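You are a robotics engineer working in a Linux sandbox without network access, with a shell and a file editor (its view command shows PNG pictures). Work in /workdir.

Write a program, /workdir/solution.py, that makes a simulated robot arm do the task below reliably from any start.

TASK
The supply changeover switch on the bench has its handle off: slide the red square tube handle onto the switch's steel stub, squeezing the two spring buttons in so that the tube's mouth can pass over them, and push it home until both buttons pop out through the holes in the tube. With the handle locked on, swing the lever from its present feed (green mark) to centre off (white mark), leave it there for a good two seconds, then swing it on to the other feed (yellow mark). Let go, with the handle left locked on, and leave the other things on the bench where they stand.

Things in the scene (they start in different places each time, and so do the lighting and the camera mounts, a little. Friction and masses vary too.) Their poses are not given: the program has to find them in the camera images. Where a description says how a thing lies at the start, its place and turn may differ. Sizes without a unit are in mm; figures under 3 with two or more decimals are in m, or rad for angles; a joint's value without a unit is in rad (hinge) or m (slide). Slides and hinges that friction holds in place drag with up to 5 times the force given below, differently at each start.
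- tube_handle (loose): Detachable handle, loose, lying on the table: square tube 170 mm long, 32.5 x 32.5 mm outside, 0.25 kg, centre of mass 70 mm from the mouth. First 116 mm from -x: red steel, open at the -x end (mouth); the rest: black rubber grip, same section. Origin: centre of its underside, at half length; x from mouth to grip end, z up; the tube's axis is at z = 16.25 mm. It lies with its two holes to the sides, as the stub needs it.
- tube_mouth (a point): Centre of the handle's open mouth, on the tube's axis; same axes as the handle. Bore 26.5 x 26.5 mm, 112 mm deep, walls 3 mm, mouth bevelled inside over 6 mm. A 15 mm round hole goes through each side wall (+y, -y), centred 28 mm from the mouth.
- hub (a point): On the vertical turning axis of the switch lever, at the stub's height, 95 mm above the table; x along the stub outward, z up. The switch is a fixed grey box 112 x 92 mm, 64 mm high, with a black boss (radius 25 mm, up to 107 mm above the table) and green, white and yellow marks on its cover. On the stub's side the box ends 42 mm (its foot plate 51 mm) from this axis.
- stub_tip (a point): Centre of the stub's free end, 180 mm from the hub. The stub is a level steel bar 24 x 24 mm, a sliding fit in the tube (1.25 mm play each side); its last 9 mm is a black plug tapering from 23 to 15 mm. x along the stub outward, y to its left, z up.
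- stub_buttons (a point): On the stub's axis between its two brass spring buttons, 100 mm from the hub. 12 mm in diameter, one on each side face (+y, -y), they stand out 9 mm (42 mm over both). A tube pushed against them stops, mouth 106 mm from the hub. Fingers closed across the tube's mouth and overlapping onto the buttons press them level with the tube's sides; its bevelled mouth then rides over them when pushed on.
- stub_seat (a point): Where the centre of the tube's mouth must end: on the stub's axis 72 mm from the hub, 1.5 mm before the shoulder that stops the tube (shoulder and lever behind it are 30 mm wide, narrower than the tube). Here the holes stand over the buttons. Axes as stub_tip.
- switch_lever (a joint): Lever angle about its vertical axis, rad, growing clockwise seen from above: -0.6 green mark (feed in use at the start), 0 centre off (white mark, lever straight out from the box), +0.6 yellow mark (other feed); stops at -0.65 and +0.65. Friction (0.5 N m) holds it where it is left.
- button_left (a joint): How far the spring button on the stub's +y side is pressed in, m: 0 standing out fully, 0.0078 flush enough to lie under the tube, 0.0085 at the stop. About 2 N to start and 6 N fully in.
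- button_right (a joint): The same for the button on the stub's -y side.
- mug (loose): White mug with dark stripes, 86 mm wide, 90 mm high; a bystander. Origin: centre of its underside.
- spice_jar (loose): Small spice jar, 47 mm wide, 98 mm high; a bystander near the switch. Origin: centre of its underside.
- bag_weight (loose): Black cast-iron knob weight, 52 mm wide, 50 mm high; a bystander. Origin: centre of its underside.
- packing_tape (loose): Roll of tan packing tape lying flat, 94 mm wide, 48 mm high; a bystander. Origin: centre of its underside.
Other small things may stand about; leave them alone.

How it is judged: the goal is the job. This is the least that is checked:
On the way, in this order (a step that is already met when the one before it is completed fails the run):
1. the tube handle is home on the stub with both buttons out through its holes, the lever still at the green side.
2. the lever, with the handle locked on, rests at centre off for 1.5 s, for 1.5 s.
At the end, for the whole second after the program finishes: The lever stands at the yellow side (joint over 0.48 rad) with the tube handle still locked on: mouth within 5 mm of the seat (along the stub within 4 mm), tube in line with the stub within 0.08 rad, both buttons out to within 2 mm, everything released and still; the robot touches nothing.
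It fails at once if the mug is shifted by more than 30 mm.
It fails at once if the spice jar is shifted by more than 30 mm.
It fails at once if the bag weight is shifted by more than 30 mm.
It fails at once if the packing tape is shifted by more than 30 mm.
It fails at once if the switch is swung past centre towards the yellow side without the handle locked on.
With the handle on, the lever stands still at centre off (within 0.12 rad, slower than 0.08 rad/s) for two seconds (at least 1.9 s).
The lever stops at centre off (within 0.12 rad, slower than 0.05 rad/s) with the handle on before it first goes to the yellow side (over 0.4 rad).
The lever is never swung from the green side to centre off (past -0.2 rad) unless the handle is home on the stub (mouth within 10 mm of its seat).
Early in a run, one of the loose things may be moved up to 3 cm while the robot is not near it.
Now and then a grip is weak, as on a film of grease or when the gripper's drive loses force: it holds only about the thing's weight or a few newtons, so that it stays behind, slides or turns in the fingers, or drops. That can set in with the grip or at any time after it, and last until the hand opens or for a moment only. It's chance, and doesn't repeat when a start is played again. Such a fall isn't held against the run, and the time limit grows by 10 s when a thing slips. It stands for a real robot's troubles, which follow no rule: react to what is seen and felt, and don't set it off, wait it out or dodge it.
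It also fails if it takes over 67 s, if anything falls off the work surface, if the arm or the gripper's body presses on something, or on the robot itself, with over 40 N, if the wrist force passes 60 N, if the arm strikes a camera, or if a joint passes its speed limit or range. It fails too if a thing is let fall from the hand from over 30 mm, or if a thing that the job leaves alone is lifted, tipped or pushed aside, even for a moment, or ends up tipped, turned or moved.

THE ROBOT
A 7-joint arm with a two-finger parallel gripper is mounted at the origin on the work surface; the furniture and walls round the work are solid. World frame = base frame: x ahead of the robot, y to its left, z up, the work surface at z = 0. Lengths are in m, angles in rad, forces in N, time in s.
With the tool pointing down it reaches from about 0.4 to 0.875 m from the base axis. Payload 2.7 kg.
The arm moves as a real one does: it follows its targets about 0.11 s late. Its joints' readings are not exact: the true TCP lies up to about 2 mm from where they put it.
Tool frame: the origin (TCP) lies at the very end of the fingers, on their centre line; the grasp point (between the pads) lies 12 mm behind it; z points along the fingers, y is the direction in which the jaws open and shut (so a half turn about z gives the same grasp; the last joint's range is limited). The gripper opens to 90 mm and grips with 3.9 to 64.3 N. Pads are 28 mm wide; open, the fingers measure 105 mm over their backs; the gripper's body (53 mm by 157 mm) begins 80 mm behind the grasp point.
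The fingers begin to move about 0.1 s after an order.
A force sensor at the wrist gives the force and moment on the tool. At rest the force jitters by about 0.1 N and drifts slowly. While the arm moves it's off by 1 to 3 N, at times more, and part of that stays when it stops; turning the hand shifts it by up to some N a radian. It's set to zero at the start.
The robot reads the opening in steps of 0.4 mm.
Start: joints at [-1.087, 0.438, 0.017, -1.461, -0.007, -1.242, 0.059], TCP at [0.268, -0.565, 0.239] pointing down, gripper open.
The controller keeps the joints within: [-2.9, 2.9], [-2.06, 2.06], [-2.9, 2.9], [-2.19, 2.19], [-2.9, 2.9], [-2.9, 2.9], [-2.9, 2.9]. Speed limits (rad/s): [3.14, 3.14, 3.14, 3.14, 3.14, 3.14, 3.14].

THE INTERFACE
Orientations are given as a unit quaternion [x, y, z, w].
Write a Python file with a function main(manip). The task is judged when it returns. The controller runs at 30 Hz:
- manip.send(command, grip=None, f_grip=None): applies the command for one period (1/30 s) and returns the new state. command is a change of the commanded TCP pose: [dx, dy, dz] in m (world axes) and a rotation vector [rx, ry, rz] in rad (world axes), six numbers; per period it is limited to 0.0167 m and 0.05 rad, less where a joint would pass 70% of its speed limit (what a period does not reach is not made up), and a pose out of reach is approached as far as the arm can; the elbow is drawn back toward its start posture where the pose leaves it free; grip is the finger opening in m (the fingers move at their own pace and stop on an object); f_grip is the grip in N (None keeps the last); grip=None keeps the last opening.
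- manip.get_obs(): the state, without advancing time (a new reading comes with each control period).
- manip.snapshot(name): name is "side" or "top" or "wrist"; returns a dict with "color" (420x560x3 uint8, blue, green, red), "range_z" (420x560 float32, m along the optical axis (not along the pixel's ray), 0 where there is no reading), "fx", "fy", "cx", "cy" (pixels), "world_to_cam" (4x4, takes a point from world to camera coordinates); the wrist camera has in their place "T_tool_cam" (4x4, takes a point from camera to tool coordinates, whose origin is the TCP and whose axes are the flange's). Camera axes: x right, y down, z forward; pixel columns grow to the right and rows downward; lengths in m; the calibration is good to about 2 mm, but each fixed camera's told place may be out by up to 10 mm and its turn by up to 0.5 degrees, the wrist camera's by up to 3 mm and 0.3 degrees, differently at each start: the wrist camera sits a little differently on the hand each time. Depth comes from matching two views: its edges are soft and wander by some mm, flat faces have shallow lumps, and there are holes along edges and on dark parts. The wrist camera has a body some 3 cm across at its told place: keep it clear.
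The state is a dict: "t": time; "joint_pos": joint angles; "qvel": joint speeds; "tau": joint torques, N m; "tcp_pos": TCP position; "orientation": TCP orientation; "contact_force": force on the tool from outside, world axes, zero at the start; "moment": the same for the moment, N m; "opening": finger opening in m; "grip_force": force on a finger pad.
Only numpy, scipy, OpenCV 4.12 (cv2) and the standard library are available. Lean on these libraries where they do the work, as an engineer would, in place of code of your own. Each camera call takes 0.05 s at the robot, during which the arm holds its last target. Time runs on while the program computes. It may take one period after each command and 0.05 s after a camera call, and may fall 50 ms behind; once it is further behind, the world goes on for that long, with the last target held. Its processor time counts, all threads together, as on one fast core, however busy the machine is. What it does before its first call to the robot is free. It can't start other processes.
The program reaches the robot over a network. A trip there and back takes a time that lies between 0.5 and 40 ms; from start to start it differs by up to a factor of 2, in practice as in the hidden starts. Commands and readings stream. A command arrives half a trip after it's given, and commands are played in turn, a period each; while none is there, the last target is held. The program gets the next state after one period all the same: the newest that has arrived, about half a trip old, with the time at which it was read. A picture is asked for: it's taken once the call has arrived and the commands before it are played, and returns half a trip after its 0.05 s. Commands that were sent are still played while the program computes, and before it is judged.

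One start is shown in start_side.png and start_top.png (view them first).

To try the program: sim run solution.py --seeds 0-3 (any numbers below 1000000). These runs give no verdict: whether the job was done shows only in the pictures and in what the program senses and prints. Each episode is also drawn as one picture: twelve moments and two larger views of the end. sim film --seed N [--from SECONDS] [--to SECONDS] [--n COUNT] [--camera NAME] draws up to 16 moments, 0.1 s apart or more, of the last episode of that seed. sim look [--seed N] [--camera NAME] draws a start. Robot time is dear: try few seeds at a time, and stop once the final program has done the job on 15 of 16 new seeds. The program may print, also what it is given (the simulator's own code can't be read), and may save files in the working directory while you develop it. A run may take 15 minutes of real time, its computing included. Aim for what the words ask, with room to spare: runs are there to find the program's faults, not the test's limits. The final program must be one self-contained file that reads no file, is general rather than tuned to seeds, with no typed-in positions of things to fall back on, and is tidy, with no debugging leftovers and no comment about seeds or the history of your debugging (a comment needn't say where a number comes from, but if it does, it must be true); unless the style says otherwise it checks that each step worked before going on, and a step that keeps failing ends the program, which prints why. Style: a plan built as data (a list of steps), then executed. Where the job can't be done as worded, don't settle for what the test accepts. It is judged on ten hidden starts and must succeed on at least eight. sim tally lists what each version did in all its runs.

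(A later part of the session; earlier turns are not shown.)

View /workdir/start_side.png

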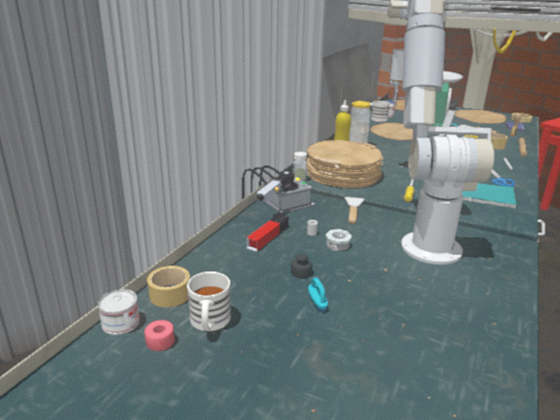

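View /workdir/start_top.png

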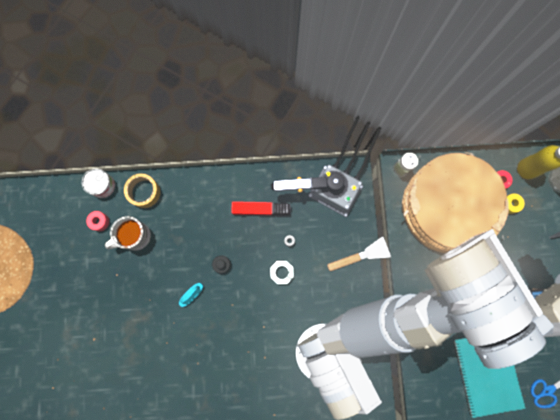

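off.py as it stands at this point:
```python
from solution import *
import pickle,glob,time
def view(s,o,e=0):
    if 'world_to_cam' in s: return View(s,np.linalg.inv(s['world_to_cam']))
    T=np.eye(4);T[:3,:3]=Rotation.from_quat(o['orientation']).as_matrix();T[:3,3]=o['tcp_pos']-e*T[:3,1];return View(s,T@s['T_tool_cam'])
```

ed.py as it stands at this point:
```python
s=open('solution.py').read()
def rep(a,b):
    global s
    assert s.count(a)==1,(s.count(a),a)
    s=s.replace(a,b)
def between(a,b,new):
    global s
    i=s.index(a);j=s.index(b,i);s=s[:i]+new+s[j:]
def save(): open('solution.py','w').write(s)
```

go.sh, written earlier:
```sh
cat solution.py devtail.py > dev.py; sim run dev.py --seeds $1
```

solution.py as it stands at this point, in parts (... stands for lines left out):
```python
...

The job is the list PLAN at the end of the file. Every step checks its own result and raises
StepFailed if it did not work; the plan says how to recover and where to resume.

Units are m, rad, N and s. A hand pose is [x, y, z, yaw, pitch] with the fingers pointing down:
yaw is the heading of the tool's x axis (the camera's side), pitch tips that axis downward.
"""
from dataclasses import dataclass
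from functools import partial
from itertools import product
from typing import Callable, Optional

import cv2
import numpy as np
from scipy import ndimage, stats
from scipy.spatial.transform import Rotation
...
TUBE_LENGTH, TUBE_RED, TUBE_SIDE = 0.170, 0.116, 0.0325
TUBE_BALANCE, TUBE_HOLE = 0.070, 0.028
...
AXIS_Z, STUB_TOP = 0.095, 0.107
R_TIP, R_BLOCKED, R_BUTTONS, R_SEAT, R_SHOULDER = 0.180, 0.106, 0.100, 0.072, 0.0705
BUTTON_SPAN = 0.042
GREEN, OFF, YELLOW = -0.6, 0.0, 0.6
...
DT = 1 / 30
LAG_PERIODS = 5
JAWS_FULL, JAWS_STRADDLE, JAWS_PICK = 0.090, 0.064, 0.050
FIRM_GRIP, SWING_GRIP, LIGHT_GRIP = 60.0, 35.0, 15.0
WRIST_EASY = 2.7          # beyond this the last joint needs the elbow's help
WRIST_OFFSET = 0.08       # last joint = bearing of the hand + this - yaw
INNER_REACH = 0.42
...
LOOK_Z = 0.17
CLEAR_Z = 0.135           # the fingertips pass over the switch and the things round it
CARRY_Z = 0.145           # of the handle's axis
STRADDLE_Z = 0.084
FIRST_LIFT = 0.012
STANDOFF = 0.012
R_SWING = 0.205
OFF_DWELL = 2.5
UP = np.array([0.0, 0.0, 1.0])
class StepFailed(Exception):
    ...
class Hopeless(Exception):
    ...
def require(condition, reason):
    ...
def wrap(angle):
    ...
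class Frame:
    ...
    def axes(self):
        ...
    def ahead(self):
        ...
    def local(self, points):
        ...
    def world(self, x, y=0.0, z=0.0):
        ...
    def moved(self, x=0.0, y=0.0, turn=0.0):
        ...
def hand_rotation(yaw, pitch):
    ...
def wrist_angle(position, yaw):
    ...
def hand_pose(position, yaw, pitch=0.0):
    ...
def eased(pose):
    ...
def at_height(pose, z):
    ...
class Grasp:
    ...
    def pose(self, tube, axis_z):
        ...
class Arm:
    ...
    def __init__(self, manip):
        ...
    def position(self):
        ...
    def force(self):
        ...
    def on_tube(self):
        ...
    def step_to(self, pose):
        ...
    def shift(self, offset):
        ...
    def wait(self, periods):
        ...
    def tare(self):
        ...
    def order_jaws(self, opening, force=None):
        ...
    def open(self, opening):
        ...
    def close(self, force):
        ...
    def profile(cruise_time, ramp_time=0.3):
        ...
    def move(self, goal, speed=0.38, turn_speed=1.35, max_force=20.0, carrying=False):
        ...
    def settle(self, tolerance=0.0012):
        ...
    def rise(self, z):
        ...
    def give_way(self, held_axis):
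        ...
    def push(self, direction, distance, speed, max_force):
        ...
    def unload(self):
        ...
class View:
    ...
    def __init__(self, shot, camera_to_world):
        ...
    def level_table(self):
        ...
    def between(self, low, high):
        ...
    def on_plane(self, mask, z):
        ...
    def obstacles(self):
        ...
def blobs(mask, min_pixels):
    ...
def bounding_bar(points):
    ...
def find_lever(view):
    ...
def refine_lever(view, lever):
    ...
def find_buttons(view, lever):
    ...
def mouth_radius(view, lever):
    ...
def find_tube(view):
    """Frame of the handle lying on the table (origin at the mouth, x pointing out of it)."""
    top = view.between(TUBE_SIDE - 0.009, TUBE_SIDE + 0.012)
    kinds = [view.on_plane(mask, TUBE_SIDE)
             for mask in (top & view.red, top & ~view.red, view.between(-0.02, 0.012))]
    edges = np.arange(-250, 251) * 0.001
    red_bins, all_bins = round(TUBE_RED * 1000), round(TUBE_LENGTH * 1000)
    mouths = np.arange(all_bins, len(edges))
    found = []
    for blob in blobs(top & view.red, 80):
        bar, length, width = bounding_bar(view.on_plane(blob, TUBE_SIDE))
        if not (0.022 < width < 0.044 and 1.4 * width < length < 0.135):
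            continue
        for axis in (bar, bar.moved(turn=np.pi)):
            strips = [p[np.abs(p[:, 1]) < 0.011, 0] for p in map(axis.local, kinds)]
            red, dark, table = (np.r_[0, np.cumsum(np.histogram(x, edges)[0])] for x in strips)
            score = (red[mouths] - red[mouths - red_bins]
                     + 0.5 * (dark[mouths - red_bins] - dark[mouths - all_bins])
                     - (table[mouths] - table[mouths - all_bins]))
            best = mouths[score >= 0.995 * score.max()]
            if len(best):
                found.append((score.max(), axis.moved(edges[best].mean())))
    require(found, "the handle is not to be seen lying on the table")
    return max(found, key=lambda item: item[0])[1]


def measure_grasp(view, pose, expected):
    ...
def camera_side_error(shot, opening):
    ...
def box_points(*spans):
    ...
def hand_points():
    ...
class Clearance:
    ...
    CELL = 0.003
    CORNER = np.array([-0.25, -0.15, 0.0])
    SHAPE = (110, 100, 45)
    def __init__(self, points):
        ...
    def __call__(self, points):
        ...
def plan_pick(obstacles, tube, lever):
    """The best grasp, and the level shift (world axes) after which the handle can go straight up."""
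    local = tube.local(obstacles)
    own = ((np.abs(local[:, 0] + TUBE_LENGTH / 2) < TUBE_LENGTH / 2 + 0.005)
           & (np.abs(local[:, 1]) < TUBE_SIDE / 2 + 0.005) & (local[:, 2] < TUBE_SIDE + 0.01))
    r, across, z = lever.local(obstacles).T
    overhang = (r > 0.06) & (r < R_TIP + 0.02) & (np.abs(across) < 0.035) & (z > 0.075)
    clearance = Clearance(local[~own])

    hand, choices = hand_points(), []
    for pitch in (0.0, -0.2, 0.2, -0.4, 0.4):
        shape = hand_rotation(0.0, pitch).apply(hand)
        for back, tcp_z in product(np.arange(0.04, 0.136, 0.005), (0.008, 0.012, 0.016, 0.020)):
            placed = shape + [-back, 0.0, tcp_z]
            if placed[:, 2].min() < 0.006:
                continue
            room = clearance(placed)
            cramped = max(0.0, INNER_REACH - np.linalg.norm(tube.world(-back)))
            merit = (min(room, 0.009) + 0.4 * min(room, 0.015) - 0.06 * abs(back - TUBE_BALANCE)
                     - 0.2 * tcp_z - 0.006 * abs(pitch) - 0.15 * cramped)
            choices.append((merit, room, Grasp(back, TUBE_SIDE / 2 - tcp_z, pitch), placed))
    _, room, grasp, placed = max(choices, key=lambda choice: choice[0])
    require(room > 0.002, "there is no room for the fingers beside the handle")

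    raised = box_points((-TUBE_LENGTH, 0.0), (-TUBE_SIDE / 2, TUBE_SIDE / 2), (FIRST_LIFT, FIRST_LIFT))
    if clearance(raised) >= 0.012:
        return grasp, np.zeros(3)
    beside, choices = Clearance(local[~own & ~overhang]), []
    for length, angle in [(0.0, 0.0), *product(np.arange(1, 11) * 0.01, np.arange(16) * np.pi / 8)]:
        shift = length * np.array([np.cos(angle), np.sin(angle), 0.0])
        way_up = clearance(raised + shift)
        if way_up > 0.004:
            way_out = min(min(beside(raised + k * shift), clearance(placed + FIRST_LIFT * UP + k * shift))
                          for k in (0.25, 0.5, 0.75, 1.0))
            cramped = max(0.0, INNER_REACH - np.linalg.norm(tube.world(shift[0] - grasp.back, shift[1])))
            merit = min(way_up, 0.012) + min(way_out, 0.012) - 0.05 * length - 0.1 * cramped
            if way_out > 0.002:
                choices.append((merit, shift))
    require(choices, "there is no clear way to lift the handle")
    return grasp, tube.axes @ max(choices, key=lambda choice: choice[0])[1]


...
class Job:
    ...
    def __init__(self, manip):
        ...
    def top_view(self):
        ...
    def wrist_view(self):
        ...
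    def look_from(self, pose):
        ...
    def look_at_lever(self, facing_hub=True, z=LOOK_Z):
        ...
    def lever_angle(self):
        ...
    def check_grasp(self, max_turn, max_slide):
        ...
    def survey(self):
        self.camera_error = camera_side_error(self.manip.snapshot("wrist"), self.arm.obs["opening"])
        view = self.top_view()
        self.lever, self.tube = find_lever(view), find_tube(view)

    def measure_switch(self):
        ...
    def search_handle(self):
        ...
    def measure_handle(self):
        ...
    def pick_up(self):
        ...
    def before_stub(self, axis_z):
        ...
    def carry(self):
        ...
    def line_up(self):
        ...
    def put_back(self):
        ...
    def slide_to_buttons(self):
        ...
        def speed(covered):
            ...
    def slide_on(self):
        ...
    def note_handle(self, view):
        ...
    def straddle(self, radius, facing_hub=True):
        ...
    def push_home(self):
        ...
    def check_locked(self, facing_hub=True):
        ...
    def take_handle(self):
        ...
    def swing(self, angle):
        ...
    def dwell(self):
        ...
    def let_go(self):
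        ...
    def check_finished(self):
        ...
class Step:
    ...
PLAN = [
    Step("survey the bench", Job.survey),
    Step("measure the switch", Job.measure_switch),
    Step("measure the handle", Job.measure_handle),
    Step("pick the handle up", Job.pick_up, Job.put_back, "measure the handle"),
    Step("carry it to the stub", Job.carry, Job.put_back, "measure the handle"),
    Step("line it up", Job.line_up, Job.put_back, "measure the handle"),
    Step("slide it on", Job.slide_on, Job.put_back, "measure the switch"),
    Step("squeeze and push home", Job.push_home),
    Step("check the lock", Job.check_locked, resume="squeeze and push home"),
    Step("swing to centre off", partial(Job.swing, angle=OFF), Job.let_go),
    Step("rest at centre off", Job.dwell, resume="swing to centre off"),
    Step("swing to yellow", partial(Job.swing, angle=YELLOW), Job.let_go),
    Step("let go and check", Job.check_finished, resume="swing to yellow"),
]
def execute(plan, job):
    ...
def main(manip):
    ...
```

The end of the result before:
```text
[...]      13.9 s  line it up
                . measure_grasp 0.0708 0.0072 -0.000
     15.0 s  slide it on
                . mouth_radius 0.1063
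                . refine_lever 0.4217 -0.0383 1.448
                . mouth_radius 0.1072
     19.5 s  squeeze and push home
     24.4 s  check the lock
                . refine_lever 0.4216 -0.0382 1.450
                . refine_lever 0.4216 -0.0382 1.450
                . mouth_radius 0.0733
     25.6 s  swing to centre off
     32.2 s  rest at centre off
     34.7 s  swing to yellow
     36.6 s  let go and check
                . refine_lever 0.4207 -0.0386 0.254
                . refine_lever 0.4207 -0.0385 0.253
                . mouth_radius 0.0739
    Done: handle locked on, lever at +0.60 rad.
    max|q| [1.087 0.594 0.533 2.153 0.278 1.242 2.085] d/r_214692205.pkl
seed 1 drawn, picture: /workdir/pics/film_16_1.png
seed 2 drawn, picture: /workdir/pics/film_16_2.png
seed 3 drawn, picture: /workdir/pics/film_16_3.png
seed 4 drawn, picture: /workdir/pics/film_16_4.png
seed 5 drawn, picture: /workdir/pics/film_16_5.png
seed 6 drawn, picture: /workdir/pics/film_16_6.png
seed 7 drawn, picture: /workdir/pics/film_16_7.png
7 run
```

```bash
cd /workdir; cat > mark.py <<'E'
from off import *
import sys
for f in sorted(glob.glob('d/r_*')):
    L,S=pickle.load(open(f,'rb'));n,s,o,l,g,e=S[2];v=view(s,o,e);k=refine_lever(v,Frame(*l))
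    c=s['color'].astype(int);m=(c.min(2)>140)&(np.ptp(c,axis=2)<40)&v.between(.055,.08)
    P=k.local(v.on_plane(m,.067));r=np.hypot(P[:,0],P[:,1]);a=np.arctan2(P[:,1],P[:,0]);q=(r>.03)&(r<.039)&(a<-.3)&(a>-.9)
    n,s,o,l,g,e=S[-1];v=view(s,o,e);P=Frame(*l).local(v.obstacles());z=(P[:,2]>.07)&(P[:,0]>.1)&(abs(P[:,1])>.03)
    print(f,q.sum(),np.round(np.mean(a[q]),3),'nearest tall thing beside lever',np.round(abs(P[z,1]).min(),3) if z.any() else None, np.round(P[z,2].max(),3) if z.any() else None)
E
python3 mark.py 2>/dev/null
cat > fault.py <<'E'

_FAULT=FAULTNAME
_send=_Rec.send
_st=dict(on=False,used=False,n=0)
def _trig(name):
    f=getattr(Job,name)
    return f
import sys as _sys
def _fsend(s,c,grip=None,f_grip=None):
    names=[];fr=_sys._getframe(1)
    while fr: names.append(fr.f_code.co_name);fr=fr.f_back
    for F in _FAULT:
        if F.get('done'): continue
        if F['in'] in names and (s.job.arm.on_tube or grip==0.0): F['n']=F.get('n',0)+1
        if F.get('n',0)>F['after']:
            if not F.get('said'): print('   >>> fault',F,s.job.arm.obs['t']);F['said']=1
            if F['kind']=='drop':
                F['k']=F.get('k',0)+1
                grip,f_grip=(0.045,60) if F['k']<10 else (0.0,60)
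                if F['k']>=10:F['done']=1
            elif grip: F['done']=1
            else: f_grip=3.9
    return _send(s,c,grip,f_grip)
_Rec.send=_fsend
E
cat > gof.sh <<'E'
(cat solution.py devtail.py; sed "s/FAULTNAME/$2/" fault.py) > devf.py; sim run devf.py --seeds $1 | grep -v refine_lever
E
sh gof.sh 34 "[{'in':'carry','after':60,'kind':'drop'},{'in':'push_home','after':0,'kind':'weak'}]"
sh gof.sh 43 "[{'in':'slide_on','after':0,'kind':'weak'},{'in':'swing','after':0,'kind':'weak'}]"
sh gof.sh 13 "[{'in':'pick_up','after':0,'kind':'weak'},{'in':'line_up','after':3,'kind':'drop'}]"
```

```text
d/r_214288843.pkl 158 -0.66 nearest tall thing beside lever None None
d/r_214377744.pkl 70 -0.683 nearest tall thing beside lever None None
d/r_214412627.pkl 113 -0.705 nearest tall thing beside lever None None
d/r_214448241.pkl 72 -0.649 nearest tall thing beside lever None None
d/r_214493188.pkl 202 -0.743 nearest tall thing beside lever None None
d/r_214659606.pkl 70 -0.683 nearest tall thing beside lever None None
d/r_214660808.pkl 147 -0.686 nearest tall thing beside lever None None
d/r_214661463.pkl 111 -0.676 nearest tall thing beside lever None None
d/r_214663068.pkl 131 -0.617 nearest tall thing beside lever None None
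d/r_214688934.pkl 194 -0.729 nearest tall thing beside lever None None
d/r_214689896.pkl 121 -0.652 nearest tall thing beside lever None None
d/r_214692205.pkl 138 -0.671 nearest tall thing beside lever None None
seed 34: ran (44.06 s, 0.06 s of it while the program computed)
  peaks (forces smoothed over 0.04 s; joint_speed as a share of its limit): {'wrist_N': 22.52, 'joint_speed': 0.52}
  printed:
      0.0 s  survey the bench
                . camera_side_error -0.0013
                . find_lever 0.4308 0.0080 1.596
                . find_tube 0.3866 0.2289 3.925
      0.0 s  measure the switch
      2.7 s  measure the handle
                . find_tube 0.3762 0.2451 3.988
                . plan_pick 0.0700 0.0083 0.000[0. 0. 0.]
      3.8 s  pick the handle up
                . find_tube 0.3754 0.2462 3.987
                . measure_grasp 0.0674 0.0077 0.002
      8.0 s  carry it to the stub
                . measure_grasp 0.0677 0.0072 -0.002
     10.0 s  line it up
                . measure_grasp 0.0678 0.0074 -0.003
     11.1 s  slide it on
                . mouth_radius 0.1068
                . mouth_radius 0.1075
     15.5 s  squeeze and push home
       >>> fault {'in': 'push_home', 'after': 0, 'kind': 'weak', 'n': 1} 16.5833
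     21.1 s  check the lock
                . mouth_radius 0.1078
             failed: the mouth is 108 mm from the hub
     22.4 s  squeeze and push home
     27.9 s  check the lock
                . mouth_radius 0.0737
     29.1 s  swing to centre off
     35.7 s  rest at centre off
     38.2 s  swing to yellow
     40.1 s  let go and check
                . mouth_radius 0.0737
    Done: handle locked on, lever at +0.60 rad.
    max|q| [1.087 0.62  0.342 2.172 0.142 1.242 2.889] d/r_214759209.pkl
seed 34 drawn, picture: /workdir/pics/film_17_34.png
1 run
seed 43: ran (36.66 s, 0.07 s of it while the program computed)
  peaks (forces smoothed over 0.04 s; joint_speed as a share of its limit): {'wrist_N': 19.56, 'joint_speed': 0.52}
  printed:
      0.0 s  survey the bench
                . camera_side_error -0.0
                . find_lever 0.4714 -0.0848 1.640
                . find_tube 0.3610 0.2300 4.064
      0.0 s  measure the switch
      2.4 s  measure the handle
                . find_tube 0.3651 0.2460 4.051
                . plan_pick 0.0700 0.0083 0.000[0. 0. 0.]
      3.8 s  pick the handle up
                . find_tube 0.3644 0.2479 4.058
                . measure_grasp 0.0675 0.0078 0.001
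      8.0 s  carry it to the stub
                . measure_grasp 0.0667 0.0080 -0.004
      9.9 s  line it up
                . measure_grasp 0.0674 0.0080 -0.004
     11.2 s  slide it on
       >>> fault {'in': 'slide_on', 'after': 0, 'kind': 'weak', 'n': 1} 11.25
                . mouth_radius 0.1076
                . mouth_radius 0.1073
     16.4 s  squeeze and push home
     20.9 s  check the lock
                . mouth_radius 0.074
     22.2 s  swing to centre off
       >>> fault {'in': 'swing', 'after': 0, 'kind': 'weak', 'n': 1} 26.3
     28.7 s  rest at centre off
     31.4 s  swing to yellow
     33.3 s  let go and check
                . mouth_radius 0.0737
    Done: handle locked on, lever at +0.63 rad.
    max|q| [1.087 0.66  0.288 2.103 0.085 1.242 2.887] d/r_214794499.pkl
seed 43 drawn, picture: /workdir/pics/film_18_43.png
1 run
seed 13: ran (57.63 s, 0.16 s of it while the program computed)
  peaks (forces smoothed over 0.04 s; joint_speed as a share of its limit): {'wrist_N': 18.17, 'joint_speed': 0.42}
  printed:
      0.0 s  survey the bench
                . camera_side_error 0.0016
                . find_lever 0.4481 0.0154 1.480
                . find_tube 0.4353 0.3146 1.548
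      0.0 s  measure the switch
      2.7 s  measure the handle
                . find_tube 0.4215 0.2812 1.547
                . plan_pick 0.0500 0.0083 0.000[-0.007  0.019  0.   ]
      5.9 s  pick the handle up
                . find_tube 0.4210 0.2816 1.539
       >>> fault {'in': 'pick_up', 'after': 0, 'kind': 'weak', 'n': 1} 8.7417
             failed: the grip is weak
     11.2 s  measure the handle
                . find_tube 0.4156 0.3006 1.543
                . plan_pick 0.0700 0.0083 0.000[0. 0. 0.]
     12.9 s  pick the handle up
                . find_tube 0.4149 0.3009 1.547
                . measure_grasp 0.0707 0.0077 -0.000
     16.9 s  carry it to the stub
                . measure_grasp 0.0694 0.0070 0.000
     20.7 s  line it up
       >>> fault {'in': 'line_up', 'after': 3, 'kind': 'drop', 'n': 4} 20.875
             failed: the handle is not in the hand
     22.2 s  measure the handle
                . find_tube 0.3520 0.2008 4.390
                . find_tube 0.3491 0.2025 4.395
                . plan_pick 0.0700 0.0083 0.000[0. 0. 0.]
     25.0 s  pick the handle up
                . find_tube 0.3507 0.2025 4.396
                . measure_grasp 0.0676 0.0077 -0.000
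     28.9 s  carry it to the stub
                . measure_grasp 0.0673 0.0074 -0.004
     30.7 s  line it up
                . measure_grasp 0.0677 0.0075 -0.002
     31.8 s  slide it on
                . mouth_radius 0.1073
                . mouth_radius 0.1077
     36.1 s  squeeze and push home
     41.1 s  check the lock
                . mouth_radius 0.0735
     42.4 s  swing to centre off
     49.1 s  rest at centre off
     51.6 s  swing to yellow
     53.5 s  let go and check
                . mouth_radius 0.0725
    Done: handle locked on, lever at +0.61 rad.
    max|q| [1.087 0.638 0.518 2.127 0.287 1.313 2.571] d/r_214843002.pkl
seed 13 drawn, picture: /workdir/pics/film_19_13.png
1 run
```

```bash
cd /workdir; cat > mark.py <<'E'
from off import *
I=[]
for f in sorted(glob.glob('d/r_*'))[-12:]:
    L,S=pickle.load(open(f,'rb'));n,s,o,l,g,e=S[2];v=view(s,o,e);k=refine_lever(v,Frame(*l)).moved(turn=GREEN)
    P=k.local(v.on_plane(np.ones((420,560),bool),.066));c=s['color'].reshape(-1,3)
    im=np.zeros((400,400,3),'u1');u=((P[:,0]+.01)*5000).astype(int);w=((.04-P[:,1])*5000).astype(int);m=(u>0)&(u<394)&(w>0)&(w<394)
    for a in range(6):
        for b in range(6): im[w[m]+a-2,u[m]+b-2]=c[m]
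    cv2.line(im,(50,200),(400,200),(0,0,255));cv2.line(im,(260,0),(260,400),(0,0,255));I.append(im)
cv2.imwrite('m.png',np.vstack([np.hstack(I[k:k+4]) for k in (0,4,8)]))
E
python3 mark.py; sim film --seed 13 --from 20.7 --to 23.7 --n 12 --camera side
```

View /workdir/m.png

View /workdir/pics/film_19_13.png

```text
picture: /workdir/pics/part_0_13.png
```

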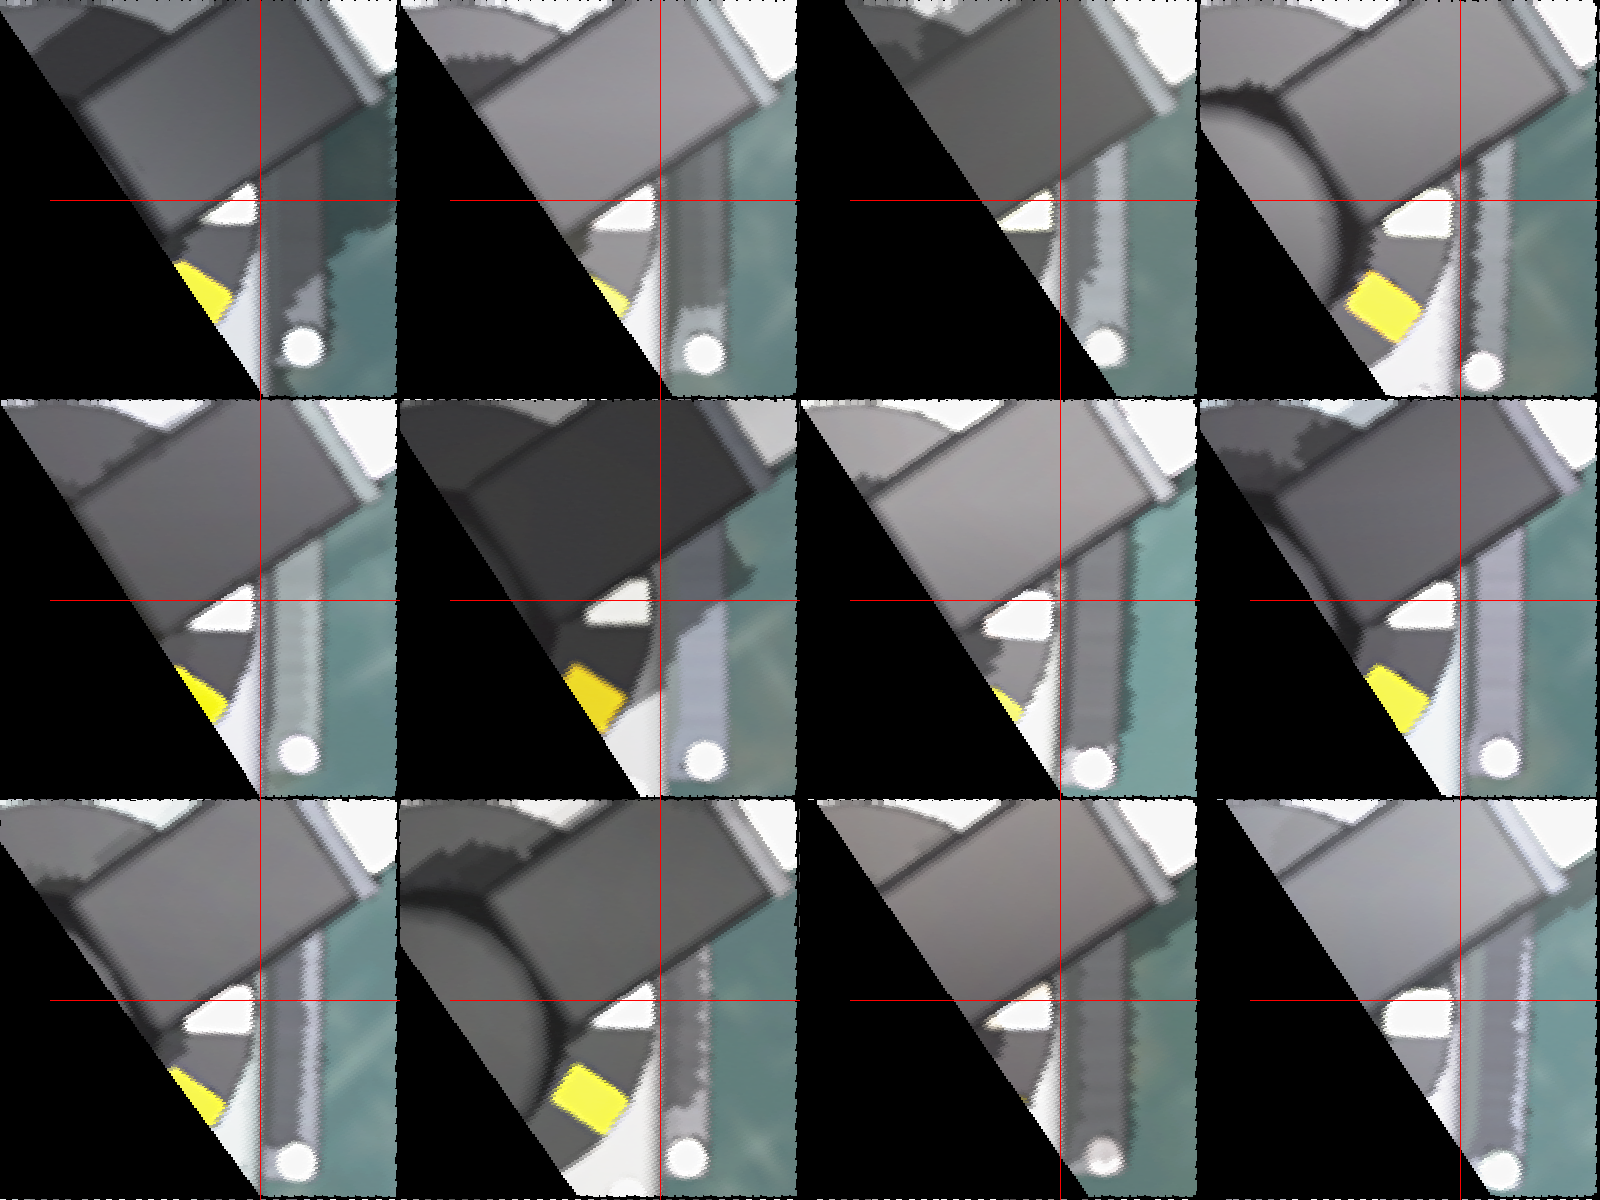

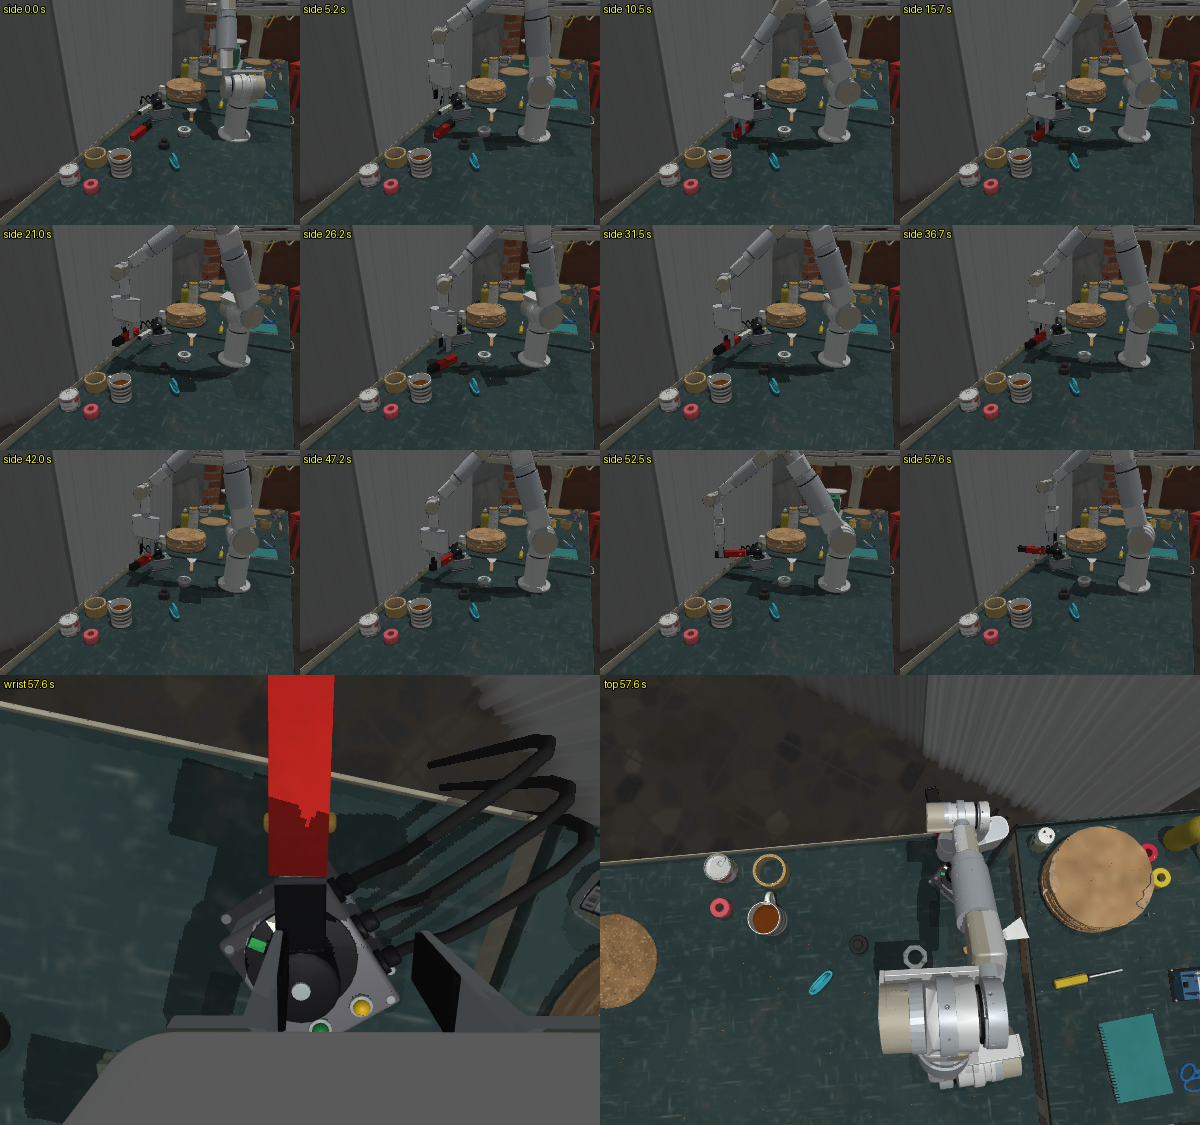

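```bash
cd /workdir; for s in $(seq 100 219); do sim look --seed $s --camera top; done > looks.txt; cat > st.py <<'E'
import cv2,numpy as np
F=[l.split()[1] for l in open('looks.txt')];R=[]
for k,f in enumerate(F):
    im=cv2.imread(f);h,s,v=cv2.split(cv2.cvtColor(im,cv2.COLOR_BGR2HSV))
    red=((h<8)|(h>174))&(s>110)&(v>40);ch=s.astype(float)*v;r2=red&(ch>.33*np.percentile(ch[red],90))
    def big(m,box):
        M=np.zeros_like(m);M[box]=m[box];n,l,st,c=cv2.connectedComponentsWithStats(M.astype('u1'));i=1+st[1:,4].argmax();return st[i],c[i],l==i
    a=big(r2,np.s_[130:290,170:340])[0][4]
    _,mug,_=big((h>7)&(h<17)&(s>170)&(v>60),np.s_[140:300,60:230])
    st,c,m=big((s<50)&(v>120),np.s_[165:215,235:330])
    R.append((k+100,a,st[0]-mug[0],mug[1]-c[1]))
R=np.array(R);print(np.sort(R[:,1])[:8])
cost=np.hypot(np.maximum(R[:,2]-65,0),np.maximum(abs(R[:,3])-6,0));o=np.argsort(cost)[:9];print(np.c_[R[o],cost[o]].round())
o=list(o)+list(np.argsort(R[:,1])[:3])
I=[cv2.resize(cv2.imread(F[i])[130:290,100:400],None,fx=1.6,fy=1.6) for i in o]
for i,j in zip(I,o):cv2.putText(i,str(j+100),(5,20),0,.6,(255,255,255),2)
cv2.imwrite('m.png',np.vstack([np.hstack(I[k:k+4]) for k in (0,4,8)]))
E
python3 st.py
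```

View /workdir/m.png

```text
[259. 342. 353. 381. 398. 407. 416. 458.]
[[154. 546.  95.   3.  30.]
 [148. 506.  85.  33.  34.]
 [100. 532.  99.  12.  35.]
 [166. 494.  97.  20.  35.]
 [110. 259. 101.   5.  36.]
 [213. 484. 103.  -1.  38.]
 [215. 522. 100.  22.  38.]
 [176. 516. 104.  -7.  39.]
 [184. 526. 105.  -3.  40.]]
```

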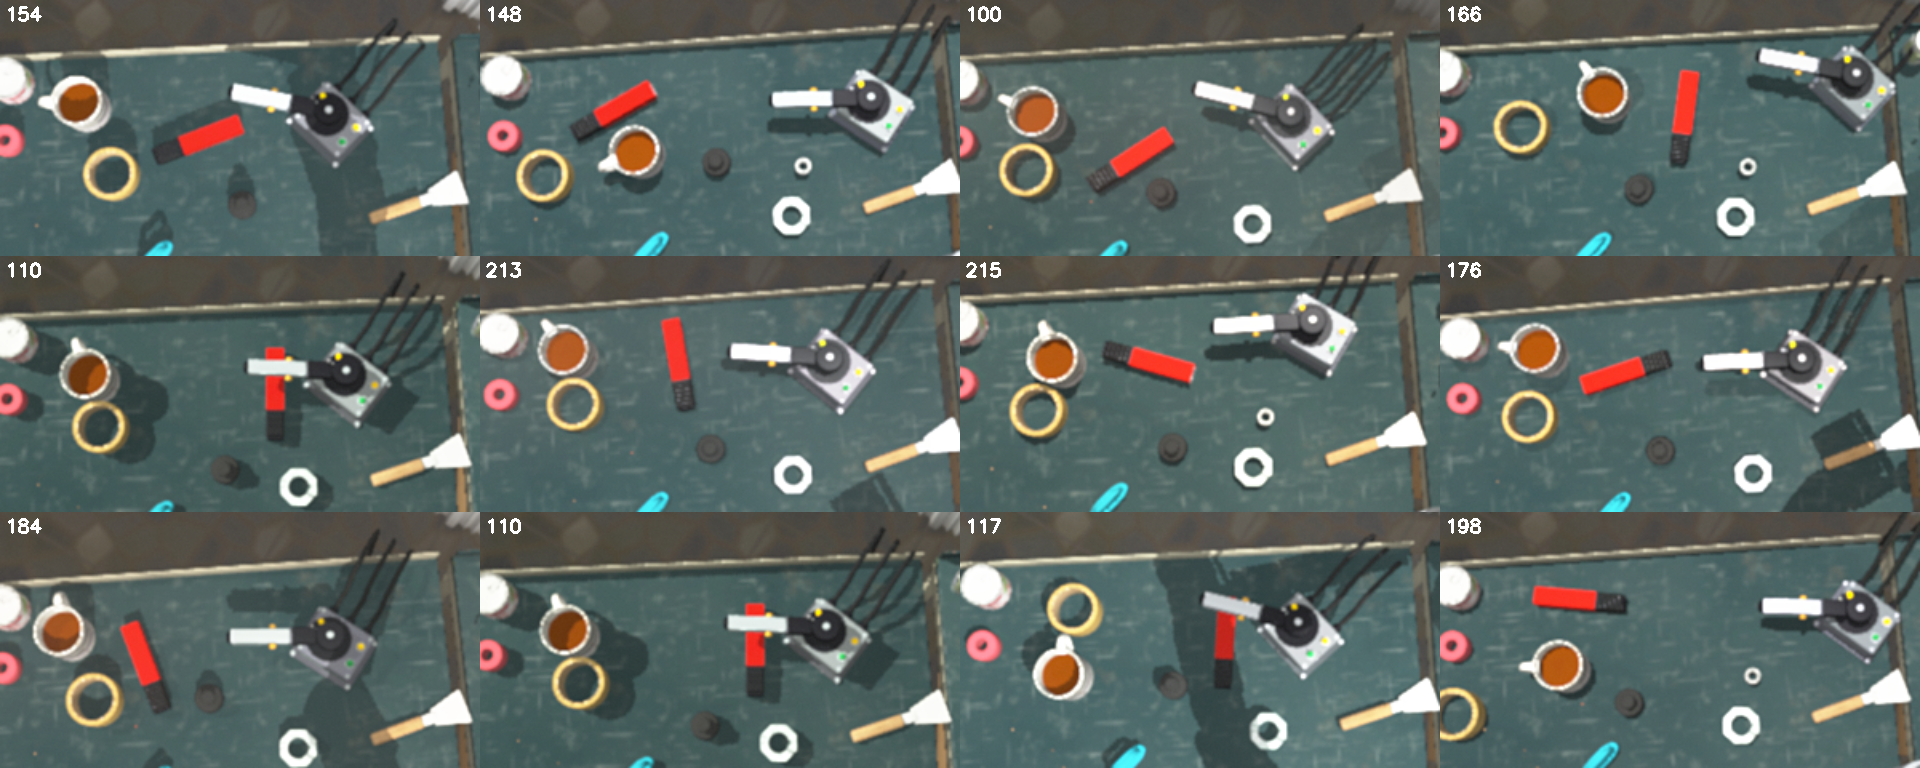

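```bash
cd /workdir; python3 - <<'E'
from ed import *
rep('''    for blob in blobs(top & view.red, 80):
        bar, length, width = bounding_bar(view.on_plane(blob, TUBE_SIDE))
''','''    parts = [view.on_plane(blob, TUBE_SIDE) for blob in blobs(top & view.red, 40)]
    for face in parts + [np.vstack(pair) for pair in combinations(parts, 2)]:   # the stub may split it
        bar, length, width = bounding_bar(face)
''')
rep("found.append((score.max(), axis","found.append((score.max() * (1 + length), axis")
rep("from itertools import product","from itertools import combinations, product")
rep('''        if way_up > 0.004:
''','''        if way_up > 0.004 and shift[0] > -0.06:     # the camera sees no farther back
''')
rep('''        self.lever, self.tube = find_lever(view), find_tube(view)
''','''        self.lever = find_lever(view)
        with suppress(StepFailed):      # a handle hidden from above is searched for later
            self.tube = find_tube(view)
''')
rep("from dataclasses import","from contextlib import suppress\nfrom dataclasses import")
save()
E
for s in 110 117 148 20; do sh go.sh $s | grep -v -e refine -e drawn; done
```

```text
seed 110: ran (39.76 s, 0.14 s of it while the program computed)
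  peaks (forces smoothed over 0.04 s; joint_speed as a share of its limit): {'wrist_N': 18.73, 'joint_speed': 0.62}
  printed:
      0.0 s  survey the bench
                . camera_side_error 0.0
                . find_lever 0.4058 0.0458 1.538
                . find_tube 0.4599 0.1693 0.031
      0.0 s  measure the switch
      2.8 s  measure the handle
                . find_tube 0.4919 0.1520 0.024
                . plan_pick 0.1100 0.0043 -0.200[-0.002  0.1    0.   ]
      4.8 s  pick the handle up
                . find_tube 0.4913 0.1514 0.032
                . measure_grasp 0.1086 0.0027 -0.203
     10.1 s  carry it to the stub
                . measure_grasp 0.1067 0.0022 -0.194
     12.6 s  line it up
                . measure_grasp 0.1087 0.0025 -0.199
     14.1 s  slide it on
                . mouth_radius 0.1075
                . mouth_radius 0.1071
     18.7 s  squeeze and push home
     24.0 s  check the lock
                . mouth_radius 0.0738
     25.3 s  swing to centre off
     31.5 s  rest at centre off
     34.0 s  swing to yellow
     36.0 s  let go and check
                . mouth_radius 0.073
    Done: handle locked on, lever at +0.61 rad.
    max|q| [1.62  0.923 1.188 2.19  0.947 1.28  2.285] d/r_215139222.pkl
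1 run
seed 117: ran (39.26 s, 0.14 s of it while the program computed)
  peaks (forces smoothed over 0.04 s; joint_speed as a share of its limit): {'wrist_N': 17.92, 'joint_speed': 0.63}
  printed:
      0.0 s  survey the bench
                . camera_side_error -0.0001
                . find_lever 0.4094 0.0840 1.338
                . find_tube 0.4637 0.2038 6.148
      0.0 s  measure the switch
      2.9 s  measure the handle
                . find_tube 0.4696 0.1790 6.264
                . plan_pick 0.0900 0.0043 -0.200[-0.042  0.043  0.   ]
      4.9 s  pick the handle up
                . find_tube 0.4695 0.1785 6.257
                . measure_grasp 0.0880 0.0020 -0.202
     10.0 s  carry it to the stub
                . measure_grasp 0.0864 0.0019 -0.192
     12.8 s  line it up
                . measure_grasp 0.0879 0.0020 -0.198
     14.2 s  slide it on
                . mouth_radius 0.107
                . mouth_radius 0.1078
     18.7 s  squeeze and push home
     23.5 s  check the lock
                . mouth_radius 0.0733
     24.8 s  swing to centre off
     30.9 s  rest at centre off
     33.4 s  swing to yellow
     35.4 s  let go and check
                . mouth_radius 0.0735
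    Done: handle locked on, lever at +0.61 rad.
    max|q| [1.752 0.946 1.215 2.189 0.77  1.346 2.502] d/r_215175784.pkl
1 run
seed 148: ran (36.72 s, 0.1 s of it while the program computed)
  peaks (forces smoothed over 0.04 s; joint_speed as a share of its limit): {'wrist_N': 18.3, 'joint_speed': 0.41}
  printed:
      0.0 s  survey the bench
                . camera_side_error -0.0004
                . find_lever 0.4284 -0.0228 1.616
                . find_tube 0.4566 0.3738 5.216
      0.0 s  measure the switch
      2.6 s  measure the handle
                . find_tube 0.4704 0.3603 5.244
                . plan_pick 0.0450 0.0043 0.000[0. 0. 0.]
      4.2 s  pick the handle up
                . find_tube 0.4704 0.3613 5.243
                . measure_grasp 0.0427 0.0034 -0.000
      8.3 s  carry it to the stub
                . measure_grasp 0.0433 0.0034 -0.000
     10.5 s  line it up
                . measure_grasp 0.0427 0.0034 0.001
     11.6 s  slide it on
                . mouth_radius 0.1069
                . mouth_radius 0.1076
     15.9 s  squeeze and push home
     20.6 s  check the lock
                . mouth_radius 0.0725
     21.8 s  swing to centre off
     28.4 s  rest at centre off
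     30.9 s  swing to yellow
     32.8 s  let go and check
                . mouth_radius 0.0735
    Done: handle locked on, lever at +0.61 rad.
    max|q| [1.087 0.63  0.377 2.173 0.177 1.242 2.142] d/r_215217517.pkl
1 run
seed 20: ran (40.05 s, 0.06 s of it while the program computed)
  peaks (forces smoothed over 0.04 s; joint_speed as a share of its limit): {'wrist_N': 19.45, 'joint_speed': 0.4}
  printed:
      0.0 s  survey the bench
                . camera_side_error -0.0
                . find_lever 0.4481 -0.0121 1.496
                . find_tube 0.4197 0.4128 1.430
      0.0 s  measure the switch
      2.7 s  measure the handle
                . find_tube 0.4306 0.3991 1.398
                . plan_pick 0.0700 0.0083 0.000[0. 0. 0.]
      5.7 s  pick the handle up
                . find_tube 0.4304 0.3996 1.395
                . measure_grasp 0.0709 0.0074 -0.002
      9.5 s  carry it to the stub
                . measure_grasp 0.0704 0.0065 -0.002
     13.2 s  line it up
                . measure_grasp 0.0710 0.0067 0.002
     14.3 s  slide it on
                . mouth_radius 0.1068
                . mouth_radius 0.1078
     18.8 s  squeeze and push home
     24.2 s  check the lock
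                . mouth_radius 0.0734
     25.4 s  swing to centre off
     31.6 s  rest at centre off
     34.1 s  swing to yellow
     36.1 s  let go and check
                . mouth_radius 0.0737
    Done: handle locked on, lever at +0.59 rad.
    max|q| [1.087 0.648 0.484 2.124 0.266 1.242 2.126] d/r_215255772.pkl
1 run
```

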